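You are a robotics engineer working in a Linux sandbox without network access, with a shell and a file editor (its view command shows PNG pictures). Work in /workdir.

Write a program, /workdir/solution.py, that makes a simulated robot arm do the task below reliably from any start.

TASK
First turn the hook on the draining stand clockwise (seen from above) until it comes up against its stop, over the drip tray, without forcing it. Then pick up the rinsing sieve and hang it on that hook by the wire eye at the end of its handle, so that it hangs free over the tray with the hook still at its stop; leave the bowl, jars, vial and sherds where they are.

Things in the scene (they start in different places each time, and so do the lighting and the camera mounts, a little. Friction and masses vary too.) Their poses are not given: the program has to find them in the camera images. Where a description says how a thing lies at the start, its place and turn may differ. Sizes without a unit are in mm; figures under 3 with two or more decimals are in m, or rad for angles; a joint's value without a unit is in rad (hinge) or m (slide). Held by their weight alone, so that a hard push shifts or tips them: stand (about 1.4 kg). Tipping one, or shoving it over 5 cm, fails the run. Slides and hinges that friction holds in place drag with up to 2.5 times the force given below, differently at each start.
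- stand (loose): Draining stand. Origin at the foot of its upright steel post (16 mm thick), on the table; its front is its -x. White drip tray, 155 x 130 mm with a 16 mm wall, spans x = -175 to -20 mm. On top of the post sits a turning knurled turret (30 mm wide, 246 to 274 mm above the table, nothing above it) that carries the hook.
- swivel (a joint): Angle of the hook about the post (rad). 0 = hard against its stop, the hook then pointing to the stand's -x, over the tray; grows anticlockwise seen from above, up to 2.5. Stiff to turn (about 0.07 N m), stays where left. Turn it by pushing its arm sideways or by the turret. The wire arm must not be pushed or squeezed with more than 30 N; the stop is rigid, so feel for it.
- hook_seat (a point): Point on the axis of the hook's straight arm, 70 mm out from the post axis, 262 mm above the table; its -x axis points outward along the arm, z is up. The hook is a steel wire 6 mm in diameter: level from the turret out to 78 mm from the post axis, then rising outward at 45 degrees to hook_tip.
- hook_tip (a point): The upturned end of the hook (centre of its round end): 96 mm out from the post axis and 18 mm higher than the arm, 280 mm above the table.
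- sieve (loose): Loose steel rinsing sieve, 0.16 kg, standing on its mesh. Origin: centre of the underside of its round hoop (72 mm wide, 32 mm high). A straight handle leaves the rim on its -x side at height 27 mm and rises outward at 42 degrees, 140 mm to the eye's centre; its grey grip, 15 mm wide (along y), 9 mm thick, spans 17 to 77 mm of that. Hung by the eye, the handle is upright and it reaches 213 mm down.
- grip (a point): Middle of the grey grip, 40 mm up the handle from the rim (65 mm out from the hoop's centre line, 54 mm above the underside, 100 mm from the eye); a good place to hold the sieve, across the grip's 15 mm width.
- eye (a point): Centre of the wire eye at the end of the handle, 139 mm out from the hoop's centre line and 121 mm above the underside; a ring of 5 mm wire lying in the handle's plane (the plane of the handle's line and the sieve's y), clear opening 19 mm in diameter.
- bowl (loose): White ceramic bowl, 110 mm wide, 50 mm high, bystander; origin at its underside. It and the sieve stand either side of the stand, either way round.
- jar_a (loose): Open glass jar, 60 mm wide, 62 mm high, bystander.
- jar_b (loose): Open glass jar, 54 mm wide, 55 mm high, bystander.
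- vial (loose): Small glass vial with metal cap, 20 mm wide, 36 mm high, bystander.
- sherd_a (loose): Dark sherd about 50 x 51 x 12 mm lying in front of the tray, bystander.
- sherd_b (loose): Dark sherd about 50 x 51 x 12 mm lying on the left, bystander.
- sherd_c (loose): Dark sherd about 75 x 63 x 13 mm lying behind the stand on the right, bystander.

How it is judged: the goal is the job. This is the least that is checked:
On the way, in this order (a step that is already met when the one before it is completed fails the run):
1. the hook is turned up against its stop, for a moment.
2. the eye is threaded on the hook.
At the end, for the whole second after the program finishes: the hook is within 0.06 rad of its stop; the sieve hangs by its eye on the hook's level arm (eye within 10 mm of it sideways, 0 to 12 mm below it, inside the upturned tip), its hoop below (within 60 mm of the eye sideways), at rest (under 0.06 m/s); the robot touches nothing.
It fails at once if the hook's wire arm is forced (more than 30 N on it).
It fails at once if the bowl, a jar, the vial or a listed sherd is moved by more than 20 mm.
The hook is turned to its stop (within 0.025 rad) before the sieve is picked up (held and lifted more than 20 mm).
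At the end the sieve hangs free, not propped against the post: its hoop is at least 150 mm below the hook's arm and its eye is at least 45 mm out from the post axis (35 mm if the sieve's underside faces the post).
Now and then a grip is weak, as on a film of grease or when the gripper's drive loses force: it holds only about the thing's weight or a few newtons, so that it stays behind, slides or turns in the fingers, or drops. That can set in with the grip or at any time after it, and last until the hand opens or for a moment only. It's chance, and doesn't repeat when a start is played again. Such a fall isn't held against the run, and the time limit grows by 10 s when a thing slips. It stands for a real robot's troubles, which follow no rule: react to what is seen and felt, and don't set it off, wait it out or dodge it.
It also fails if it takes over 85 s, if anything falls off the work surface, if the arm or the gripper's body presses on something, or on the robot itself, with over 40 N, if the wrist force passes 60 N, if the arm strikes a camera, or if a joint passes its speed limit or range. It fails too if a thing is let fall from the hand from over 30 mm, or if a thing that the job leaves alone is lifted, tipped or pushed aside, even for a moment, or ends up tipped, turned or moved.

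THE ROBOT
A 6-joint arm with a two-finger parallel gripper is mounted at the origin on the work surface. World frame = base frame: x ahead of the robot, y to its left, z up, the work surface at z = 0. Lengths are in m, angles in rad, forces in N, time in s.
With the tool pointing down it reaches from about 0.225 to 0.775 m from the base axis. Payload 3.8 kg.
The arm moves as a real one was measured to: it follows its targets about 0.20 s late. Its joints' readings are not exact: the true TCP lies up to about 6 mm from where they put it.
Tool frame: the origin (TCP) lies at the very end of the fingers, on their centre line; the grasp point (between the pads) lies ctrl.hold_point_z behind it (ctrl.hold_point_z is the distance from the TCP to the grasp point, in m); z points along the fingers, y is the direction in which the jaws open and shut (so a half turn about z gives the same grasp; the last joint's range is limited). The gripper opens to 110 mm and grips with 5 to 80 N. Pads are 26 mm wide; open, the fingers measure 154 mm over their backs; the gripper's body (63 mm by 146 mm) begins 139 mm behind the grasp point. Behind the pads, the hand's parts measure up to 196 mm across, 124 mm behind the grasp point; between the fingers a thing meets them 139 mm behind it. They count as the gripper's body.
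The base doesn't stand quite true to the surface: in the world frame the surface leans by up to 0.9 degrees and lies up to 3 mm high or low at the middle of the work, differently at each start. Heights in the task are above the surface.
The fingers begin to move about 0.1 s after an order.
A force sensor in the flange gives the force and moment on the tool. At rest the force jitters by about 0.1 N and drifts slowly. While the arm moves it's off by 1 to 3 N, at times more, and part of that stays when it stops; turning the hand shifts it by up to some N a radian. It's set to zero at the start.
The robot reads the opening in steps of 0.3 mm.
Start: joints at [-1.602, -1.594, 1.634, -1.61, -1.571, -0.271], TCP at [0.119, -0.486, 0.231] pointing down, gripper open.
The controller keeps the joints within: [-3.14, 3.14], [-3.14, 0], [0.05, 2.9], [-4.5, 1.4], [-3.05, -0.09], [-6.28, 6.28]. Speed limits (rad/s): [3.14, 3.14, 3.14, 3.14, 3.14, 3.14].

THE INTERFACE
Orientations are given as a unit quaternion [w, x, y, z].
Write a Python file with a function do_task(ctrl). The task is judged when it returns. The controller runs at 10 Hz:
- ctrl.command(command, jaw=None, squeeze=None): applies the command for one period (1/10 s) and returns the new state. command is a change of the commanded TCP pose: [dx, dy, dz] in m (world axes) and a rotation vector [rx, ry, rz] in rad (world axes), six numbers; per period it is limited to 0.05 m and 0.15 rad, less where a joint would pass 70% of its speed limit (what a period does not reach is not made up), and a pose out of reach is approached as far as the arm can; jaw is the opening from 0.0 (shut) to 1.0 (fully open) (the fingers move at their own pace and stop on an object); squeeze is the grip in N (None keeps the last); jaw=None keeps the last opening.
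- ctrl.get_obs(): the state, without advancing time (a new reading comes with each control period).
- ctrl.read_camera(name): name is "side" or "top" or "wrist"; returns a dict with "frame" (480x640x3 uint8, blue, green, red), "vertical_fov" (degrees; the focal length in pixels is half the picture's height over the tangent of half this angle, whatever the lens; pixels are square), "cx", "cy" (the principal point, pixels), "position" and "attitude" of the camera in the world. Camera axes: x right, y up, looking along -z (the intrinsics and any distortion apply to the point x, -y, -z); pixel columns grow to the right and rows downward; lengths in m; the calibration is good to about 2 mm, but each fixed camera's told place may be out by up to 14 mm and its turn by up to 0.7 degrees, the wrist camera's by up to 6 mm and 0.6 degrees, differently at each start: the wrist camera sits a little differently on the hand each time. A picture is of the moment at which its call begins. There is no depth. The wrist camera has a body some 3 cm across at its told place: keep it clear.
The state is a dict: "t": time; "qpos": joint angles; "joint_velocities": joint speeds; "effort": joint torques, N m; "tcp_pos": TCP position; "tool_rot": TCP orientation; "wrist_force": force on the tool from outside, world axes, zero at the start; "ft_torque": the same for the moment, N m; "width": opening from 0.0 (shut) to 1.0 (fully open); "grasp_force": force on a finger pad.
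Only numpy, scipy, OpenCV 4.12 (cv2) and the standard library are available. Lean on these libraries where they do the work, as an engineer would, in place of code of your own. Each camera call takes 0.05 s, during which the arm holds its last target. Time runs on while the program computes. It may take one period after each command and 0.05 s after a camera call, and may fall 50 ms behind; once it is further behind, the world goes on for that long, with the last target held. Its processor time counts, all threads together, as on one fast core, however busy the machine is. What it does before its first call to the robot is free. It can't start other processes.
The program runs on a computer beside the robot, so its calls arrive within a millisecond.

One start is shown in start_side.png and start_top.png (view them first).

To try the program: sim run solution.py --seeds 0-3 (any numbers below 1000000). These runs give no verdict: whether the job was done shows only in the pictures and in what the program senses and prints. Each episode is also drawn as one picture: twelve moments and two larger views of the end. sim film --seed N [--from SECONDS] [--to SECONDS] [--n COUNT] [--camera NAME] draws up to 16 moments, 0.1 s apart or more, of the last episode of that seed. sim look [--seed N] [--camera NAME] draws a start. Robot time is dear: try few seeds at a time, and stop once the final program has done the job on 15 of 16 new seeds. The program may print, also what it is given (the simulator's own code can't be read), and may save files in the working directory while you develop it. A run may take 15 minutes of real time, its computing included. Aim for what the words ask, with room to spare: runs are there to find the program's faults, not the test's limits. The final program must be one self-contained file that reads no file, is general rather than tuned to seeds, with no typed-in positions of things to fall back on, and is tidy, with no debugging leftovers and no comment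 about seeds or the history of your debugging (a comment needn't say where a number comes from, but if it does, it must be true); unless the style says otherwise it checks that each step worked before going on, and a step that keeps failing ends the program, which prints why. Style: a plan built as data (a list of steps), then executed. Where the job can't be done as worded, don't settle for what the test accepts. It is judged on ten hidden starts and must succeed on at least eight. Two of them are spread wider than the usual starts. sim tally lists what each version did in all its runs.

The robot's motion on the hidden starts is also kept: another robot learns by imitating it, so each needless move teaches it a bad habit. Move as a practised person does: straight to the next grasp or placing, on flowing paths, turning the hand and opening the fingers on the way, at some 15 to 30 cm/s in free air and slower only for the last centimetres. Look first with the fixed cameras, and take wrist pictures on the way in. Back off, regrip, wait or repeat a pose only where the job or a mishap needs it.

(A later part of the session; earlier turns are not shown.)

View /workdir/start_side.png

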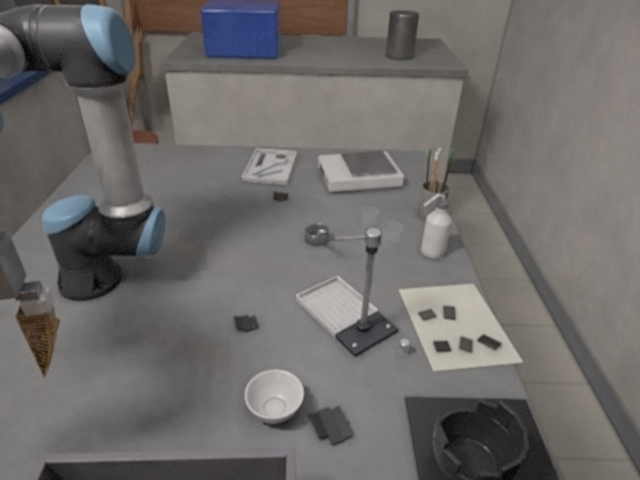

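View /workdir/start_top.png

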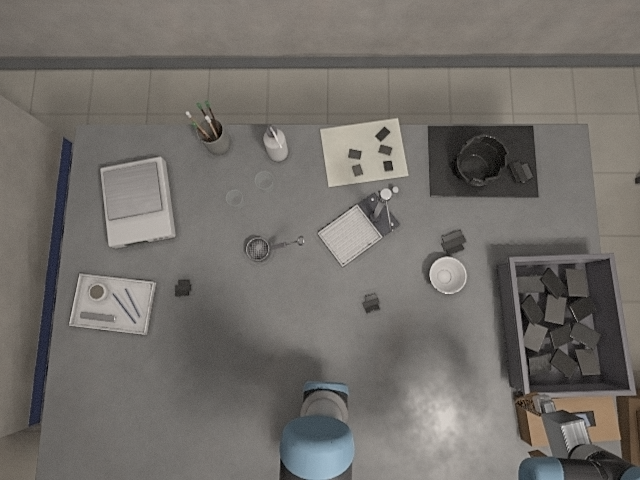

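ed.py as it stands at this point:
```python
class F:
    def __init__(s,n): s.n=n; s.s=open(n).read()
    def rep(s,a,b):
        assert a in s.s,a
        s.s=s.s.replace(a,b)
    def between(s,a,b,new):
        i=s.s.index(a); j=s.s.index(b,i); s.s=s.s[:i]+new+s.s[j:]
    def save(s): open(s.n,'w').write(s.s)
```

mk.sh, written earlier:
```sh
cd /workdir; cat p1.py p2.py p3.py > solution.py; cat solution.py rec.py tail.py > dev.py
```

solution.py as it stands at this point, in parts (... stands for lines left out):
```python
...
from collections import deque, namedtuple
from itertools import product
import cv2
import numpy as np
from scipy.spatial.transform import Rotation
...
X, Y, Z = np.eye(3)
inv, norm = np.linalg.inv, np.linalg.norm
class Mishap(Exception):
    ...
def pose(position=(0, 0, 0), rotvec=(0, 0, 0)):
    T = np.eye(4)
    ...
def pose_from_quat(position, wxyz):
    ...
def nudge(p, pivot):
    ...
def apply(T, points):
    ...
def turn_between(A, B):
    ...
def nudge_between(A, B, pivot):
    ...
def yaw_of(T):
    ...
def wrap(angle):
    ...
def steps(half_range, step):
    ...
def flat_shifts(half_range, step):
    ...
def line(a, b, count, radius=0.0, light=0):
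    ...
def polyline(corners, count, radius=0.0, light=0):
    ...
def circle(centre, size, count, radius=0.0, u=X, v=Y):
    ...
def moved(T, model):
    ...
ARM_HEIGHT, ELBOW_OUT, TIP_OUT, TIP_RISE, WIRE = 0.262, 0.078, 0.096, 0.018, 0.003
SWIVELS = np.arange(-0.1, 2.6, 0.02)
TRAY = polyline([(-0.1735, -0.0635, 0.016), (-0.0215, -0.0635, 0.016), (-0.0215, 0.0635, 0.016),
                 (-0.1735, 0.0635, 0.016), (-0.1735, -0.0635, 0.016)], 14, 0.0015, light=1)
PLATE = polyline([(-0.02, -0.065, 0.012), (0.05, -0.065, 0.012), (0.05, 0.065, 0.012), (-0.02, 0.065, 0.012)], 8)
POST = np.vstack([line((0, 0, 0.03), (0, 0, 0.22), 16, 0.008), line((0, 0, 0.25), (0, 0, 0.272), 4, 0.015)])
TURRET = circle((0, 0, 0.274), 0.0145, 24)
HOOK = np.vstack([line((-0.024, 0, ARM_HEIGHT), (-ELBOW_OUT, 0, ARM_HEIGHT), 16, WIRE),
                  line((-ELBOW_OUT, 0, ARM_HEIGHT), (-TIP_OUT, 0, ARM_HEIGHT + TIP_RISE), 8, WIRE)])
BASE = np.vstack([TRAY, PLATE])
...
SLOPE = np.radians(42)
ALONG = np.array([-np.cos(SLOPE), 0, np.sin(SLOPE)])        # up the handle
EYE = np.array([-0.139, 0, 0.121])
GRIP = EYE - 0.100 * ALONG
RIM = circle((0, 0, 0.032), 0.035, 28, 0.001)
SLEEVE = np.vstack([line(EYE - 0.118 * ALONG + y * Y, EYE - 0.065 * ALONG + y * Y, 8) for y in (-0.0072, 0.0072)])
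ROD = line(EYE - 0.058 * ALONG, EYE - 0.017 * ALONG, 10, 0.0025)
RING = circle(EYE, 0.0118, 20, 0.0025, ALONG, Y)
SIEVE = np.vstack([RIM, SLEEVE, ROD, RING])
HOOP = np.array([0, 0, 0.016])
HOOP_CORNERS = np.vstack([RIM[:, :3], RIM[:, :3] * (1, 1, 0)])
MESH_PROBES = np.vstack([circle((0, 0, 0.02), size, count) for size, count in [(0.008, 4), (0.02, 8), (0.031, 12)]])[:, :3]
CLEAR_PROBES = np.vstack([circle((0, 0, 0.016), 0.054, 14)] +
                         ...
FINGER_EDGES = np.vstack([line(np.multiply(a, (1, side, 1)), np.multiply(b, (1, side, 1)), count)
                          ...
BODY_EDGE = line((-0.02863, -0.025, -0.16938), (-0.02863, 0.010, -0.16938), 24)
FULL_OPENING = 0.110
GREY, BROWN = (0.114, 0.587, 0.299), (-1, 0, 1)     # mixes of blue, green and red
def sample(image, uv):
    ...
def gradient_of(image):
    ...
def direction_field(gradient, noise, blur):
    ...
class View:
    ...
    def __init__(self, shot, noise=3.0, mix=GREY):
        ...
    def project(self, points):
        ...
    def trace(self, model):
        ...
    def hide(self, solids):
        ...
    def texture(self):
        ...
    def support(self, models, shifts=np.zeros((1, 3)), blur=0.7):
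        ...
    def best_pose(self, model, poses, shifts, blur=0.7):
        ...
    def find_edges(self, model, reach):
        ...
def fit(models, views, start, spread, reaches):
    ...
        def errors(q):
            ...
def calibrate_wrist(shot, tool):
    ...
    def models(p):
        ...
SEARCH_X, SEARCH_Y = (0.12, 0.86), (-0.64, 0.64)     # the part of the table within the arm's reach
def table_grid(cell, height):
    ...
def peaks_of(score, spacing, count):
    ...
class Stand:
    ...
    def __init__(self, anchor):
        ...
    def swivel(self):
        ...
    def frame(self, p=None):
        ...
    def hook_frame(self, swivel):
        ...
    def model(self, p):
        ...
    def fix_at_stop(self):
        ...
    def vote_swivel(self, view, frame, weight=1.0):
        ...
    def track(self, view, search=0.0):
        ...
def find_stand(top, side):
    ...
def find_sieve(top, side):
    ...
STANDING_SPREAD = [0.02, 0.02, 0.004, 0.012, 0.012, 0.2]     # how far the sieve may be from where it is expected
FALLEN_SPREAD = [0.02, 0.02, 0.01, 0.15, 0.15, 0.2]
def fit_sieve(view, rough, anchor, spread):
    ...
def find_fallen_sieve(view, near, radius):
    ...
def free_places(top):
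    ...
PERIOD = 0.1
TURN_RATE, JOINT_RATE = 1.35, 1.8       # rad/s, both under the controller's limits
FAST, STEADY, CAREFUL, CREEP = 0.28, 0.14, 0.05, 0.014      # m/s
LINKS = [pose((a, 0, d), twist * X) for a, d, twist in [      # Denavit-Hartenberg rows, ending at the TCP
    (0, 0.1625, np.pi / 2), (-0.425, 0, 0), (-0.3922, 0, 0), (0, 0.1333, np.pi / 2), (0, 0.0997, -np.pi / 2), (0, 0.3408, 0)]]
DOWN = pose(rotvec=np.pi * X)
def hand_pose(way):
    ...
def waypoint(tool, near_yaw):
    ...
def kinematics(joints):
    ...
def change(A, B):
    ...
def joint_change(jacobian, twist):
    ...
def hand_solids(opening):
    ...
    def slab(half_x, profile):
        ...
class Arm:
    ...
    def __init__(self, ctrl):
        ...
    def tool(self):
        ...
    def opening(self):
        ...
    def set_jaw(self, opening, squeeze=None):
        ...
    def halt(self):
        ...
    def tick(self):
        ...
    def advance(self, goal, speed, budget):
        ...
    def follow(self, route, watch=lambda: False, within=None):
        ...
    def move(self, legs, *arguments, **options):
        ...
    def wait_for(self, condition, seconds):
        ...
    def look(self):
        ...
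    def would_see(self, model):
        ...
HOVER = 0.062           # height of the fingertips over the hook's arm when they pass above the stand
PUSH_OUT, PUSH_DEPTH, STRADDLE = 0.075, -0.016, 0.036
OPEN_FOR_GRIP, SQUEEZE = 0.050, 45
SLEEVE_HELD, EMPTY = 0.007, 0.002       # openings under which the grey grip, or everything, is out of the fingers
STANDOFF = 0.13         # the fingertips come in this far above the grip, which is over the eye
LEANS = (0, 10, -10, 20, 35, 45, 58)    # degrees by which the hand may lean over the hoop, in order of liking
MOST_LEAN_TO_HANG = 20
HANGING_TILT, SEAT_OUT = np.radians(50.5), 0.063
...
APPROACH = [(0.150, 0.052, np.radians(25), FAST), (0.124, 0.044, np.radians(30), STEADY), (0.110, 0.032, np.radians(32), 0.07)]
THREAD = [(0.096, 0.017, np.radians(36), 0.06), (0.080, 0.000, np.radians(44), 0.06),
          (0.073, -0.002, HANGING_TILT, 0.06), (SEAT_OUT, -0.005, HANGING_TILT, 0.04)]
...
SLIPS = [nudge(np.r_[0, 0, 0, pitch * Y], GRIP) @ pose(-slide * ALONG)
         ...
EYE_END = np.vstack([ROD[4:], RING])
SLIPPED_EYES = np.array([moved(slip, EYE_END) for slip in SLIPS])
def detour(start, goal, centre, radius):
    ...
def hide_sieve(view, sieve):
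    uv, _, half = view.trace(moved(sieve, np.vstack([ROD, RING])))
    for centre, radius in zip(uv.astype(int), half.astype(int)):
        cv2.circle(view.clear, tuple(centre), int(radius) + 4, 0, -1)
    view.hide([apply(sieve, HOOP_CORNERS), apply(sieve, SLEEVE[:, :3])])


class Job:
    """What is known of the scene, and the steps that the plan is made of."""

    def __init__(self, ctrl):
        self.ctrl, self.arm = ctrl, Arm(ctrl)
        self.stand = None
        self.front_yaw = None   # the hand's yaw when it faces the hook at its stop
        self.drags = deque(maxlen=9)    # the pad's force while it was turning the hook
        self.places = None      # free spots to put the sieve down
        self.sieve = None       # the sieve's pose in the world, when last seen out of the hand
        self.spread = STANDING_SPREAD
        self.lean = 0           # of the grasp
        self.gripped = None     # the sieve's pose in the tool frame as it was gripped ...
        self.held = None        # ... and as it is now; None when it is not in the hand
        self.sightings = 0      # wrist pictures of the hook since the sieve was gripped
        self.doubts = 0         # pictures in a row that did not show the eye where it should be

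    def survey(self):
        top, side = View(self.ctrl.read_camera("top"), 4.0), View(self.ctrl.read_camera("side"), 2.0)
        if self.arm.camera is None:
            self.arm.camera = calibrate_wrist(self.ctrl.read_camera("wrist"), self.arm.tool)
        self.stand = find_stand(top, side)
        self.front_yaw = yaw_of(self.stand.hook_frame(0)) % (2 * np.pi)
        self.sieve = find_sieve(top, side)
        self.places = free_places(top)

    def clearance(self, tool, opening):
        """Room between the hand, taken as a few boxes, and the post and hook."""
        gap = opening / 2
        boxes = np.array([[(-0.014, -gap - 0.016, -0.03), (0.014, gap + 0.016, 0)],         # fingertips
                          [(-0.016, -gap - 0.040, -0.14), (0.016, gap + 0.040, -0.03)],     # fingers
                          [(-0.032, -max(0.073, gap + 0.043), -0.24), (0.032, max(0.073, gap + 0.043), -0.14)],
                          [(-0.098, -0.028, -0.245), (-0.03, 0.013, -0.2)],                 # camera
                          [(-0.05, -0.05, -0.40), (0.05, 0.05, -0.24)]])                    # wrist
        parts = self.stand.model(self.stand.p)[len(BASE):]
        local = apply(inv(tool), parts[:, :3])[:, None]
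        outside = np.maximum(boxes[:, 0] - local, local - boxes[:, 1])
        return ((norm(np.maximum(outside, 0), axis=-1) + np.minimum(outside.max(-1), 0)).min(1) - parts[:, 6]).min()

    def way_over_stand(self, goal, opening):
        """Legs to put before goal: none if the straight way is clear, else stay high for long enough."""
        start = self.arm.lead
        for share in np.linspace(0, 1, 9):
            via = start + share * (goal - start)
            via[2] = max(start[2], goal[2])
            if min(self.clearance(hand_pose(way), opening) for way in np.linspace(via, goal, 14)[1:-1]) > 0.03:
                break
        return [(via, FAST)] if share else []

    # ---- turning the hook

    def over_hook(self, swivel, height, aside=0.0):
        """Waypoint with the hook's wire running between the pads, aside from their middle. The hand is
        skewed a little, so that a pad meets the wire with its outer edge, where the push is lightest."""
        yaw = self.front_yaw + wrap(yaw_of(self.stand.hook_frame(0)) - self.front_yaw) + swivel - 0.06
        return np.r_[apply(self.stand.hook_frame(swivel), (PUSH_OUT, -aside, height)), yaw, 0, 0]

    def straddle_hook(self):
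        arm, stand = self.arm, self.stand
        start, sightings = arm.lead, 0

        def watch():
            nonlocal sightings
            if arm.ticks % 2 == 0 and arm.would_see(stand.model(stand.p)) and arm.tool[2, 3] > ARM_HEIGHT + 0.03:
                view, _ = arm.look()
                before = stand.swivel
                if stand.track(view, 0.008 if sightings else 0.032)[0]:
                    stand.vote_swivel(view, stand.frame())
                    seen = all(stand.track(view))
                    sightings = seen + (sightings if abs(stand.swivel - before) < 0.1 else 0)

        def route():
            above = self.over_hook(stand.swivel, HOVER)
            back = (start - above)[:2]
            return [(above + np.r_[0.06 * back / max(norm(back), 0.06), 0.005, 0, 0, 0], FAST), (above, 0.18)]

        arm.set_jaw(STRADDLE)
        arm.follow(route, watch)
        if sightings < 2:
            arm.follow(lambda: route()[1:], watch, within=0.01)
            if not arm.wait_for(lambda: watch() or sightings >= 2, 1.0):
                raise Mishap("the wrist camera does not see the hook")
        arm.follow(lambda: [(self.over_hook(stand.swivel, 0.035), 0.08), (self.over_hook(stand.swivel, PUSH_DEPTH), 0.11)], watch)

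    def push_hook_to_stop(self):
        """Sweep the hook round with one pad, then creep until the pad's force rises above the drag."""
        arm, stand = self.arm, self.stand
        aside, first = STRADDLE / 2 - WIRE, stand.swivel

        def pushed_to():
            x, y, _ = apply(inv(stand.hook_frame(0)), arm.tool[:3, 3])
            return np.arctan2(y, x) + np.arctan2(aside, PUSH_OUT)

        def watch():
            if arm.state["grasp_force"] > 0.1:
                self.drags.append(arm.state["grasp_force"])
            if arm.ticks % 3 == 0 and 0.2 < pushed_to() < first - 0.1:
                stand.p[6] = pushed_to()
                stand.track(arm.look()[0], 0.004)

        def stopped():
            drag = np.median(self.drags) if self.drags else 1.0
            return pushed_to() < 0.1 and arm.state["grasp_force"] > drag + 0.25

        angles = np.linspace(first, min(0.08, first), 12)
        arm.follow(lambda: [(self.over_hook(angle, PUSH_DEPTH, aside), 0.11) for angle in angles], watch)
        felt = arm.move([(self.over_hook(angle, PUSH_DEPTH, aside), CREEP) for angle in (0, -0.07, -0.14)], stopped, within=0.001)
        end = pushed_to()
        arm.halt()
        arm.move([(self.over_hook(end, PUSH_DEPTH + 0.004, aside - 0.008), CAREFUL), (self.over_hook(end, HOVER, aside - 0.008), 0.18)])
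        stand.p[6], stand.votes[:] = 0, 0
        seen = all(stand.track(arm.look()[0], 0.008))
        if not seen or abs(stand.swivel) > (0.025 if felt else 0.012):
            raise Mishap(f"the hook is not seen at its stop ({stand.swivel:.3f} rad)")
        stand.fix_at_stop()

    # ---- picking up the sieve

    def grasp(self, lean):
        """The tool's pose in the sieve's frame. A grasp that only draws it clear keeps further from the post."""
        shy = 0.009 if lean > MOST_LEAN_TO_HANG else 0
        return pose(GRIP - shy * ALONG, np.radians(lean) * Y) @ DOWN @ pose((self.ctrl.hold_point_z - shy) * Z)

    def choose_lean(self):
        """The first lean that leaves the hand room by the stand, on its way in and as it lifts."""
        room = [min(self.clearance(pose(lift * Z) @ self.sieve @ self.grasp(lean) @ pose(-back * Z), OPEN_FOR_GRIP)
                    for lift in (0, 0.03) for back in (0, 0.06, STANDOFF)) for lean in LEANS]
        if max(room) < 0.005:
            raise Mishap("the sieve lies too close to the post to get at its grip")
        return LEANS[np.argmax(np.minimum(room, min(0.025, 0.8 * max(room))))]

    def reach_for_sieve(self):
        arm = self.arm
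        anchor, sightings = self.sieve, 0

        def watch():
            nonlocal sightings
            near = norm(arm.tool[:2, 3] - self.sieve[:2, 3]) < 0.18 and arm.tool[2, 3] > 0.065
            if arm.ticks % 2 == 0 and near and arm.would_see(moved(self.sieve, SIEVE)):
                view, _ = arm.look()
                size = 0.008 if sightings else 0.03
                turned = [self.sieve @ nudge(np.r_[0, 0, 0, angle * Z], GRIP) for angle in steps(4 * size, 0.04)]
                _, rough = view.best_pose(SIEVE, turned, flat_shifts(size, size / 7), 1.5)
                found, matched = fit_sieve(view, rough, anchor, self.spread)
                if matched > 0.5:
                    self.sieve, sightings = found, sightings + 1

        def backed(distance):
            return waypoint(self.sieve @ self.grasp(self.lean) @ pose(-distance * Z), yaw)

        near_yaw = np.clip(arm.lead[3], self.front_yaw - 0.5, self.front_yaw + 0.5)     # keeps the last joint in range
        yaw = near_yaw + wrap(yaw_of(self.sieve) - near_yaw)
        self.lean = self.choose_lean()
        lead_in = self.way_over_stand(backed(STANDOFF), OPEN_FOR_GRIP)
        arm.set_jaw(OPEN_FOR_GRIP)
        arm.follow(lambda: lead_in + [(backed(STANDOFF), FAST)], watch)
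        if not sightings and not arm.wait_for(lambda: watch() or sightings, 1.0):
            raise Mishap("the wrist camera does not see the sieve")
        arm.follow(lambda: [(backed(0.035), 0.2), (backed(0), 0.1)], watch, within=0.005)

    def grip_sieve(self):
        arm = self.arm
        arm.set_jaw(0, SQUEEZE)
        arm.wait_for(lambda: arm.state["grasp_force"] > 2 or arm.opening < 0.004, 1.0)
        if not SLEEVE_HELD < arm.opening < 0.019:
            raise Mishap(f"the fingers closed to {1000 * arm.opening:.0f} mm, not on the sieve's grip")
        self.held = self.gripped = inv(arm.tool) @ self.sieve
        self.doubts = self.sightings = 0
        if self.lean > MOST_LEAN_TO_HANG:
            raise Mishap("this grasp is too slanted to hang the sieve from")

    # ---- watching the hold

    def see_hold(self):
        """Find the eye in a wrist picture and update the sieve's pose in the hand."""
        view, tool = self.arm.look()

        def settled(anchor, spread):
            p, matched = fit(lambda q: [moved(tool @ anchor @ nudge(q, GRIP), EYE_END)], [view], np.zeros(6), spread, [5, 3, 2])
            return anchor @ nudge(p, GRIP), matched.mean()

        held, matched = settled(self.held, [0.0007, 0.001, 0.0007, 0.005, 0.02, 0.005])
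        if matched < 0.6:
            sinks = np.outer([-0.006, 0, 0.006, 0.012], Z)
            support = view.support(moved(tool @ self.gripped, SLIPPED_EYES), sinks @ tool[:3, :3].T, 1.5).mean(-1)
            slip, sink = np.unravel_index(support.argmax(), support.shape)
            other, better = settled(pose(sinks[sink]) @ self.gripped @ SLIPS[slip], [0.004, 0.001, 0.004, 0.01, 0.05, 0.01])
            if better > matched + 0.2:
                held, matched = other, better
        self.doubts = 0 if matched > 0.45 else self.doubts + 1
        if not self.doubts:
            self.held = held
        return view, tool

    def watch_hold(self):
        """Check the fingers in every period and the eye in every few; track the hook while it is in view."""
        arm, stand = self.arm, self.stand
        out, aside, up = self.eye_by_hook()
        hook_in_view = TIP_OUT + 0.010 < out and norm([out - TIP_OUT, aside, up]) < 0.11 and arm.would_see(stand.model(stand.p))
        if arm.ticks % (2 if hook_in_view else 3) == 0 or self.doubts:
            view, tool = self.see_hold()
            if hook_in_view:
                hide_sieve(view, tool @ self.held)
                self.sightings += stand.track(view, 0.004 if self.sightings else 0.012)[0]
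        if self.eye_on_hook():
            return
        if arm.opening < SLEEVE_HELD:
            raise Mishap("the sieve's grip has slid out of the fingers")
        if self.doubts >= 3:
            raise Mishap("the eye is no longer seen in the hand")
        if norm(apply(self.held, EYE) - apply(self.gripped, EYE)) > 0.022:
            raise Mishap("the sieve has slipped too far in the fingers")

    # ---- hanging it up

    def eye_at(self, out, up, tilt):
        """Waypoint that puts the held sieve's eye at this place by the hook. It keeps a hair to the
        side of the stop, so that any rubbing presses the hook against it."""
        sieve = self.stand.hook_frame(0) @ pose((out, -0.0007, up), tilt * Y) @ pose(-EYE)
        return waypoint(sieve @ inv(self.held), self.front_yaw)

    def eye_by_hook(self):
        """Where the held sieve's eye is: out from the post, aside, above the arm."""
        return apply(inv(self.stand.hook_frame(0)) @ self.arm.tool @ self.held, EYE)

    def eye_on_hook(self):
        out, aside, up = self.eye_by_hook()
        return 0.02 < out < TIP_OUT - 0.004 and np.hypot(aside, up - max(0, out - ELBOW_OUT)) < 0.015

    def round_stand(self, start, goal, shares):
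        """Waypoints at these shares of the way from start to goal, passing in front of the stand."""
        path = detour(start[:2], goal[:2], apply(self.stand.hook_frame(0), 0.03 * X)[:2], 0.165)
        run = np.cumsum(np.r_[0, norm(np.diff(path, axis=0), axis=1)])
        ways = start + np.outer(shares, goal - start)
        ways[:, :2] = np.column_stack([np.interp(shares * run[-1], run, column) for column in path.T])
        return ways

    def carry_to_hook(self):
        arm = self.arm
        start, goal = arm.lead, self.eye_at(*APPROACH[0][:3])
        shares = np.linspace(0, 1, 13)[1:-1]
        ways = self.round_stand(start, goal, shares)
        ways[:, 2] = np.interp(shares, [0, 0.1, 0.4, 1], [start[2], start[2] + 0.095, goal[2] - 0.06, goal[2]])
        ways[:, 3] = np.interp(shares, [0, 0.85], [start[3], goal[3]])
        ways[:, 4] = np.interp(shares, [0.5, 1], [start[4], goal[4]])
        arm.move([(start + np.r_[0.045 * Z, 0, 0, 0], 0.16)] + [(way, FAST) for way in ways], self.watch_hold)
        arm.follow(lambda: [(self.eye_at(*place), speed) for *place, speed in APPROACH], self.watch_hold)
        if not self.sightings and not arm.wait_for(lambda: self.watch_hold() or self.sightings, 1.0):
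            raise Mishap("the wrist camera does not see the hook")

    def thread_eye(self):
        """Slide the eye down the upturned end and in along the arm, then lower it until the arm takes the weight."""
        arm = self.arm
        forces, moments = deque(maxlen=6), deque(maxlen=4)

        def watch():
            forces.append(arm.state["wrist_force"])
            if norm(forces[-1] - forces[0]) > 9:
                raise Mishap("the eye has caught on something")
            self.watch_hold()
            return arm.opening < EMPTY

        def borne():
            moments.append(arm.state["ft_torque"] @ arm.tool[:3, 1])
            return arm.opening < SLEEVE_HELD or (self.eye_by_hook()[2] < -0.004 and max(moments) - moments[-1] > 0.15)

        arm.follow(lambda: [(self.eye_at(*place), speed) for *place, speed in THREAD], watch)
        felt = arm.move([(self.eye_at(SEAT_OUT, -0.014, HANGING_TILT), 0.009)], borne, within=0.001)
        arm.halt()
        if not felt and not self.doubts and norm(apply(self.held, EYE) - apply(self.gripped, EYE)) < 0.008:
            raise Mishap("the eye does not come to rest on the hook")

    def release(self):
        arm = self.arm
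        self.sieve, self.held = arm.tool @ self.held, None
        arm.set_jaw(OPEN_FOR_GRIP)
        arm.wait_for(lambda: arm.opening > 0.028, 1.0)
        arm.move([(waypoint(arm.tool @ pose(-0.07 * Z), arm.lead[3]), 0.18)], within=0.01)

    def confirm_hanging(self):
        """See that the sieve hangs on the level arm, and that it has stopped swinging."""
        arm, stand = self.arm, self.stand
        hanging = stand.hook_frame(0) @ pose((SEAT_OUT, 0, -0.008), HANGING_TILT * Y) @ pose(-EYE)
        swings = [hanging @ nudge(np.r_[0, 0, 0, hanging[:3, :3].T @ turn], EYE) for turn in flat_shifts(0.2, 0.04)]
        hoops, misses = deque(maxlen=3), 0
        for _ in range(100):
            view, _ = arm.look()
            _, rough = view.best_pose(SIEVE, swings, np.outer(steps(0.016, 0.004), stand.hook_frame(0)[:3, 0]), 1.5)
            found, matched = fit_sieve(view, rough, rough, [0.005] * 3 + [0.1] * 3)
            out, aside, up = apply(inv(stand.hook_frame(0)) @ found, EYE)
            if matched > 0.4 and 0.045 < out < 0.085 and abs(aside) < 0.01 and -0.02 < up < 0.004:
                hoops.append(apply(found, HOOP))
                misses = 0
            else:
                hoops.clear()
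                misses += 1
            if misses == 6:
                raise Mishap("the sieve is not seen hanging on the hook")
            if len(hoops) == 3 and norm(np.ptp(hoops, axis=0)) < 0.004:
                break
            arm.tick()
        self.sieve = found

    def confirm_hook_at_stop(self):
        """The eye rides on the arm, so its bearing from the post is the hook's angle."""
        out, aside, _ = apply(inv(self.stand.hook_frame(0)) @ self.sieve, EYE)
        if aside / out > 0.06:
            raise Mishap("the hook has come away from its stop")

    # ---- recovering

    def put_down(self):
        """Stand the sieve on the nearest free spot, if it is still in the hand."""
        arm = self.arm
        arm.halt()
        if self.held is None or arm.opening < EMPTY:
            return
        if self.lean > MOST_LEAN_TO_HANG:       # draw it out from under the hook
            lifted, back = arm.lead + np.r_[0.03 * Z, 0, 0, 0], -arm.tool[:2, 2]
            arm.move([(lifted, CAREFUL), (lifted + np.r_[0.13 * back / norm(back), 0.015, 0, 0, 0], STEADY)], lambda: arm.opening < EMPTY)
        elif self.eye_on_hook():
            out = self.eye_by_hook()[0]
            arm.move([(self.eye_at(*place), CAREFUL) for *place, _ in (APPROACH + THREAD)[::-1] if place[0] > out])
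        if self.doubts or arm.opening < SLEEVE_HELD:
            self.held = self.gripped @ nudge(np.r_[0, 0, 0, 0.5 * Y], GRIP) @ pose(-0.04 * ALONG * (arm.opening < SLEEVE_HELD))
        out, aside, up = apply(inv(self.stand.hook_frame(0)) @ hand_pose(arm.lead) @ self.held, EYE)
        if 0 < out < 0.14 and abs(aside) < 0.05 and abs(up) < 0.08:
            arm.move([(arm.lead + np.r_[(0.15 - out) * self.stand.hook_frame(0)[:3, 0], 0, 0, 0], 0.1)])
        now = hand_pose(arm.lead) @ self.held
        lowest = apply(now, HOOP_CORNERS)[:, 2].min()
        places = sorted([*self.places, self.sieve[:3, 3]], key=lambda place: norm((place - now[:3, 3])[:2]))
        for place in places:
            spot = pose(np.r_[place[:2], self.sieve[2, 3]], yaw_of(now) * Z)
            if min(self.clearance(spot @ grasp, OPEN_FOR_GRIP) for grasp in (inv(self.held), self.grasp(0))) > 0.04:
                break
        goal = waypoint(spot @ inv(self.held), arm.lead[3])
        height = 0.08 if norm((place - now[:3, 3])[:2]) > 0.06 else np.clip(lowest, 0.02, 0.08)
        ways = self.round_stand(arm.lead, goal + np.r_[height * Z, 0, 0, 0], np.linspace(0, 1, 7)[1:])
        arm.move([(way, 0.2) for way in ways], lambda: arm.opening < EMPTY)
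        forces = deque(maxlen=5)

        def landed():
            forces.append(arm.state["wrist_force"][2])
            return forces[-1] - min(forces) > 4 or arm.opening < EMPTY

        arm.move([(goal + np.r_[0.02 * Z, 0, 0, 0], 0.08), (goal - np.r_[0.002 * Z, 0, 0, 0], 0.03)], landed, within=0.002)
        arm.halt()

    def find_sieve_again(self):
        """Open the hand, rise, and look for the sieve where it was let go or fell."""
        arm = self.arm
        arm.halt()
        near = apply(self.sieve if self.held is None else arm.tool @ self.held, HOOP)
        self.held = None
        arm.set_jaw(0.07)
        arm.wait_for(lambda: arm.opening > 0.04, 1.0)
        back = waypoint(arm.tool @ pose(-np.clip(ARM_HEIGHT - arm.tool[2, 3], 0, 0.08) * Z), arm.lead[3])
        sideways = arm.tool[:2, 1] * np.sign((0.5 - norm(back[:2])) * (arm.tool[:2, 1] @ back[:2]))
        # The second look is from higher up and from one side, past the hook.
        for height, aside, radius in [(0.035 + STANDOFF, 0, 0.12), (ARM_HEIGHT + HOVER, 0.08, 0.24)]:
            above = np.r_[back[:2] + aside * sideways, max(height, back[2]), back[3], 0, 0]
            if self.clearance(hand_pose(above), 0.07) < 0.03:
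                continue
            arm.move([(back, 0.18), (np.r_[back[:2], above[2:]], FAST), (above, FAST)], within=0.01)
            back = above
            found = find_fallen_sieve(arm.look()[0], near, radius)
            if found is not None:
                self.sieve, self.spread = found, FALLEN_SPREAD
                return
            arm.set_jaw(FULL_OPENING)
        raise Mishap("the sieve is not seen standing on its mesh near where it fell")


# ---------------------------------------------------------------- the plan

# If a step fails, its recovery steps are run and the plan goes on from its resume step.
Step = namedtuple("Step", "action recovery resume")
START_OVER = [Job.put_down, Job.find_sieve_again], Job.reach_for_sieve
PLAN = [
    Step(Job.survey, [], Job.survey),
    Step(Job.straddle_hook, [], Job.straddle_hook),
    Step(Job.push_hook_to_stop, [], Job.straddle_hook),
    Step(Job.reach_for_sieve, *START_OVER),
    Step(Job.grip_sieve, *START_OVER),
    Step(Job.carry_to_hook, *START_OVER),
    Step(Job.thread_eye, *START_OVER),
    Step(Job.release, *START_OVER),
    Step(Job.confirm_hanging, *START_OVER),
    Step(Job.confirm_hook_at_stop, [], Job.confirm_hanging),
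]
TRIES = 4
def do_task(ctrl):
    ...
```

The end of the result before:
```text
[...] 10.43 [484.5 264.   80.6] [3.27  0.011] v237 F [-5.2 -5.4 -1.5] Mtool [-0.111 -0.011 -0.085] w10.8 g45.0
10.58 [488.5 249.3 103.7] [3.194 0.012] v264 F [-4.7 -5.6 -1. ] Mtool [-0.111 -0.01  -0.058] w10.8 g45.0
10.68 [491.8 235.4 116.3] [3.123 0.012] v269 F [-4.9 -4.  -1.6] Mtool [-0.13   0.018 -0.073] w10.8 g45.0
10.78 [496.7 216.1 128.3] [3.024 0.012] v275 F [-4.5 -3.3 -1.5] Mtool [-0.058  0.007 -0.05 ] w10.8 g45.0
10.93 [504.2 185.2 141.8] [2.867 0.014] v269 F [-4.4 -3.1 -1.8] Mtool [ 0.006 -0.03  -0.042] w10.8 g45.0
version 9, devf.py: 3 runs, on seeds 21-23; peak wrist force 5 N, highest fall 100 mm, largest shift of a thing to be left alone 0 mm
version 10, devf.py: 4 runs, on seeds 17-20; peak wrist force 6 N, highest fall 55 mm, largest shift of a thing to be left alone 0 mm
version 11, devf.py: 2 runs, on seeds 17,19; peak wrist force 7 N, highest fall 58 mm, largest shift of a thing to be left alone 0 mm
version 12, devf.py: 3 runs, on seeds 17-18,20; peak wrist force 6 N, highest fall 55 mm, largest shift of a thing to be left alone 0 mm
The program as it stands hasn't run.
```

```bash
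cd /workdir && python3 - <<'P'
from ed import F
f=F('p3.py')
f.between("    def release(self):","    def confirm_hook_at_stop",'''    def release(self):
        arm = self.arm
        arm.set_jaw(OPEN_FOR_GRIP)
        if not arm.wait_for(lambda: arm.opening > 0.028, 1.0):
            raise Mishap("the fingers do not open")
        self.sieve, self.held = arm.tool @ self.held, None

    def withdraw(self):
        arm = self.arm
        arm.move([(waypoint(arm.tool @ pose(-0.07 * Z), arm.lead[3]), 0.18)], within=0.01)

    def see_hanging(self):
        """Whether a wrist picture shows the sieve hanging on the level arm. If so, its pose is updated."""
        hook = self.stand.hook_frame(0)
        hanging = hook @ pose((SEAT_OUT, 0, -0.008), HANGING_TILT * Y) @ pose(-EYE)
        swings = [hanging @ nudge(np.r_[0, 0, 0, hanging[:3, :3].T @ turn], EYE) for turn in flat_shifts(0.2, 0.04)]
        view, _ = self.arm.look()
        _, rough = view.best_pose(SIEVE, swings, np.outer(steps(0.016, 0.004), hook[:3, 0]), 1.5)
        found, matched = fit_sieve(view, rough, rough, [0.005] * 3 + [0.1] * 3)
        out, aside, up = apply(inv(hook) @ found, EYE)
        seen = matched > 0.4 and 0.045 < out < 0.085 and abs(aside) < 0.01 and -0.02 < up < 0.004
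        if seen:
            self.sieve = found
        return seen

    def confirm_hanging(self):
        if not self.see_hanging() and not self.arm.wait_for(self.see_hanging, 0.8):
            raise Mishap("the sieve is not seen hanging on the hook")

    def confirm_at_rest(self):
        """Four pictures in a row span more than half a swing."""
        hoops = deque([apply(self.sieve, HOOP)], maxlen=4)

        def still():
            if self.see_hanging():
                hoops.append(apply(self.sieve, HOOP))
            else:
                hoops.clear()
            return len(hoops) == 4 and norm(np.ptp(hoops, axis=0)) < 0.005

        if not self.arm.wait_for(still, 4.0):
            raise Mishap("the sieve is still swinging")

''')
f.rep("""    Step(Job.release, *START_OVER),
    Step(Job.confirm_hanging, *START_OVER),
""","""    Step(Job.release, [], Job.release),
    Step(Job.withdraw, [], Job.confirm_hanging),
    Step(Job.confirm_hanging, *START_OVER),
    Step(Job.confirm_at_rest, [], Job.confirm_at_rest),
""")
f.save()
P
sh mk.sh; python3 -m pyflakes solution.py 2>&1 | head; python3 - <<'P'
import re,collections
s=open('/workdir/solution.py').read()
c=collections.Counter(re.findall(r'[A-Za-z_]\w+',s))
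print([n for n in re.findall(r'(?m)^\s*(?:def|class) (\w+)',s)+re.findall(r'\b[A-Z][A-Z_]{2,}\b',s) if c[n]<2])
print(max(map(len,s.split('\n'))),s.count('\n'))
P
sed -n '/^class Job/,/def survey/p;/def put_down/,/^TRIES/p' solution.py; sim run solution.py --seeds 200-203
```

```text
['do_task', 'INTER_LINEAR', 'TM_CCORR', 'TCP']
138 1051
class Job:
    """What is known of the scene, and the steps that the plan is made of."""

    def __init__(self, ctrl):
        self.ctrl, self.arm = ctrl, Arm(ctrl)
        self.stand = None
        self.front_yaw = None   # the hand's yaw when it faces the hook at its stop
        self.drags = deque(maxlen=9)    # the pad's force while it was turning the hook
        self.places = None      # free spots to put the sieve down
        self.sieve = None       # the sieve's pose in the world, when last seen out of the hand
        self.spread = STANDING_SPREAD
        self.lean = 0           # of the grasp
        self.gripped = None     # the sieve's pose in the tool frame as it was gripped ...
        self.held = None        # ... and as it is now; None when it is not in the hand
        self.sightings = 0      # wrist pictures of the hook since the sieve was gripped
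        self.doubts = 0         # pictures in a row that did not show the eye where it should be

    def survey(self):
    def put_down(self):
        """Stand the sieve on the nearest free spot, if it is still in the hand."""
        arm = self.arm
        arm.halt()
        if self.held is None or arm.opening < EMPTY:
            return
        if self.lean > MOST_LEAN_TO_HANG:       # draw it out from under the hook
            lifted, back = arm.lead + np.r_[0.03 * Z, 0, 0, 0], -arm.tool[:2, 2]
            arm.move([(lifted, CAREFUL), (lifted + np.r_[0.13 * back / norm(back), 0.015, 0, 0, 0], STEADY)], lambda: arm.opening < EMPTY)
        elif self.eye_on_hook():
            out = self.eye_by_hook()[0]
            arm.move([(self.eye_at(*place), CAREFUL) for *place, _ in (APPROACH + THREAD)[::-1] if place[0] > out])
        if self.doubts or arm.opening < SLEEVE_HELD:
            self.held = self.gripped @ nudge(np.r_[0, 0, 0, 0.5 * Y], GRIP) @ pose(-0.04 * ALONG * (arm.opening < SLEEVE_HELD))
        out, aside, up = apply(inv(self.stand.hook_frame(0)) @ hand_pose(arm.lead) @ self.held, EYE)
        if 0 < out < 0.14 and abs(aside) < 0.05 and abs(up) < 0.08:
            arm.move([(arm.lead + np.r_[(0.15 - out) * self.stand.hook_frame(0)[:3, 0], 0, 0, 0], 0.1)])
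        now = hand_pose(arm.lead) @ self.held
        lowest = apply(now, HOOP_CORNERS)[:, 2].min()
        places = sorted([*self.places, self.sieve[:3, 3]], key=lambda place: norm((place - now[:3, 3])[:2]))
        for place in places:
            spot = pose(np.r_[place[:2], self.sieve[2, 3]], yaw_of(now) * Z)
            if min(self.clearance(spot @ grasp, OPEN_FOR_GRIP) for grasp in (inv(self.held), self.grasp(0))) > 0.04:
                break
        goal = waypoint(spot @ inv(self.held), arm.lead[3])
        height = 0.08 if norm((place - now[:3, 3])[:2]) > 0.06 else np.clip(lowest, 0.02, 0.08)
        ways = self.round_stand(arm.lead, goal + np.r_[height * Z, 0, 0, 0], np.linspace(0, 1, 7)[1:])
        arm.move([(way, 0.2) for way in ways], lambda: arm.opening < EMPTY)
        forces = deque(maxlen=5)

        def landed():
            forces.append(arm.state["wrist_force"][2])
            return forces[-1] - min(forces) > 4 or arm.opening < EMPTY

        arm.move([(goal + np.r_[0.02 * Z, 0, 0, 0], 0.08), (goal - np.r_[0.002 * Z, 0, 0, 0], 0.03)], landed, within=0.002)
        arm.halt()

    def find_sieve_again(self):
        """Open the hand, rise, and look for the sieve where it was let go or fell."""
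        arm = self.arm
        arm.halt()
        near = apply(self.sieve if self.held is None else arm.tool @ self.held, HOOP)
        self.held = None
        arm.set_jaw(0.07)
        arm.wait_for(lambda: arm.opening > 0.04, 1.0)
        back = waypoint(arm.tool @ pose(-np.clip(ARM_HEIGHT - arm.tool[2, 3], 0, 0.08) * Z), arm.lead[3])
        sideways = arm.tool[:2, 1] * np.sign((0.5 - norm(back[:2])) * (arm.tool[:2, 1] @ back[:2]))
        # The second look is from higher up and from one side, past the hook.
        for height, aside, radius in [(0.035 + STANDOFF, 0, 0.12), (ARM_HEIGHT + HOVER, 0.08, 0.24)]:
            above = np.r_[back[:2] + aside * sideways, max(height, back[2]), back[3], 0, 0]
            if self.clearance(hand_pose(above), 0.07) < 0.03:
                continue
            arm.move([(back, 0.18), (np.r_[back[:2], above[2:]], FAST), (above, FAST)], within=0.01)
            back = above
            found = find_fallen_sieve(arm.look()[0], near, radius)
            if found is not None:
                self.sieve, self.spread = found, FALLEN_SPREAD
                return
            arm.set_jaw(FULL_OPENING)
        raise Mishap("the sieve is not seen standing on its mesh near where it fell")


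# ---------------------------------------------------------------- the plan

# If a step fails, its recovery steps are run and the plan goes on from its resume step.
Step = namedtuple("Step", "action recovery resume")
START_OVER = [Job.put_down, Job.find_sieve_again], Job.reach_for_sieve
PLAN = [
    Step(Job.survey, [], Job.survey),
    Step(Job.straddle_hook, [], Job.straddle_hook),
    Step(Job.push_hook_to_stop, [], Job.straddle_hook),
    Step(Job.reach_for_sieve, *START_OVER),
    Step(Job.grip_sieve, *START_OVER),
    Step(Job.carry_to_hook, *START_OVER),
    Step(Job.thread_eye, *START_OVER),
    Step(Job.release, [], Job.release),
    Step(Job.withdraw, [], Job.confirm_hanging),
    Step(Job.confirm_hanging, *START_OVER),
    Step(Job.confirm_at_rest, [], Job.confirm_at_rest),
    Step(Job.confirm_hook_at_stop, [], Job.confirm_hanging),
]
TRIES = 4
seed 200: ran (19.09 s, 0.34 s of it while the program computed)
  peaks (forces smoothed over 0.04 s; joint_speed as a share of its limit): {'wrist_N': 4.44, 'joint_speed': 0.55}
  printed:
    Done: the sieve hangs on the hook, and the hook is at its stop.
seed 201: ran (17.41 s, 0.21 s of it while the program computed)
  peaks (forces smoothed over 0.04 s; joint_speed as a share of its limit): {'wrist_N': 5.08, 'joint_speed': 0.46}
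  printed:
    Done: the sieve hangs on the hook, and the hook is at its stop.
seed 202: ran (20.49 s, 0.24 s of it while the program computed)
  peaks (forces smoothed over 0.04 s; joint_speed as a share of its limit): {'wrist_N': 3.84, 'joint_speed': 0.47}
  printed:
    Done: the sieve hangs on the hook, and the hook is at its stop.
seed 203: ran (18.83 s, 0.18 s of it while the program computed)
  peaks (forces smoothed over 0.04 s; joint_speed as a share of its limit): {'wrist_N': 4.62, 'joint_speed': 0.54}
  printed:
    Done: the sieve hangs on the hook, and the hook is at its stop.
seed 200 drawn, picture: /workdir/pics/film_65_200.png
seed 201 drawn, picture: /workdir/pics/film_65_201.png
seed 202 drawn, picture: /workdir/pics/film_65_202.png
seed 203 drawn, picture: /workdir/pics/film_65_203.png
4 run
```

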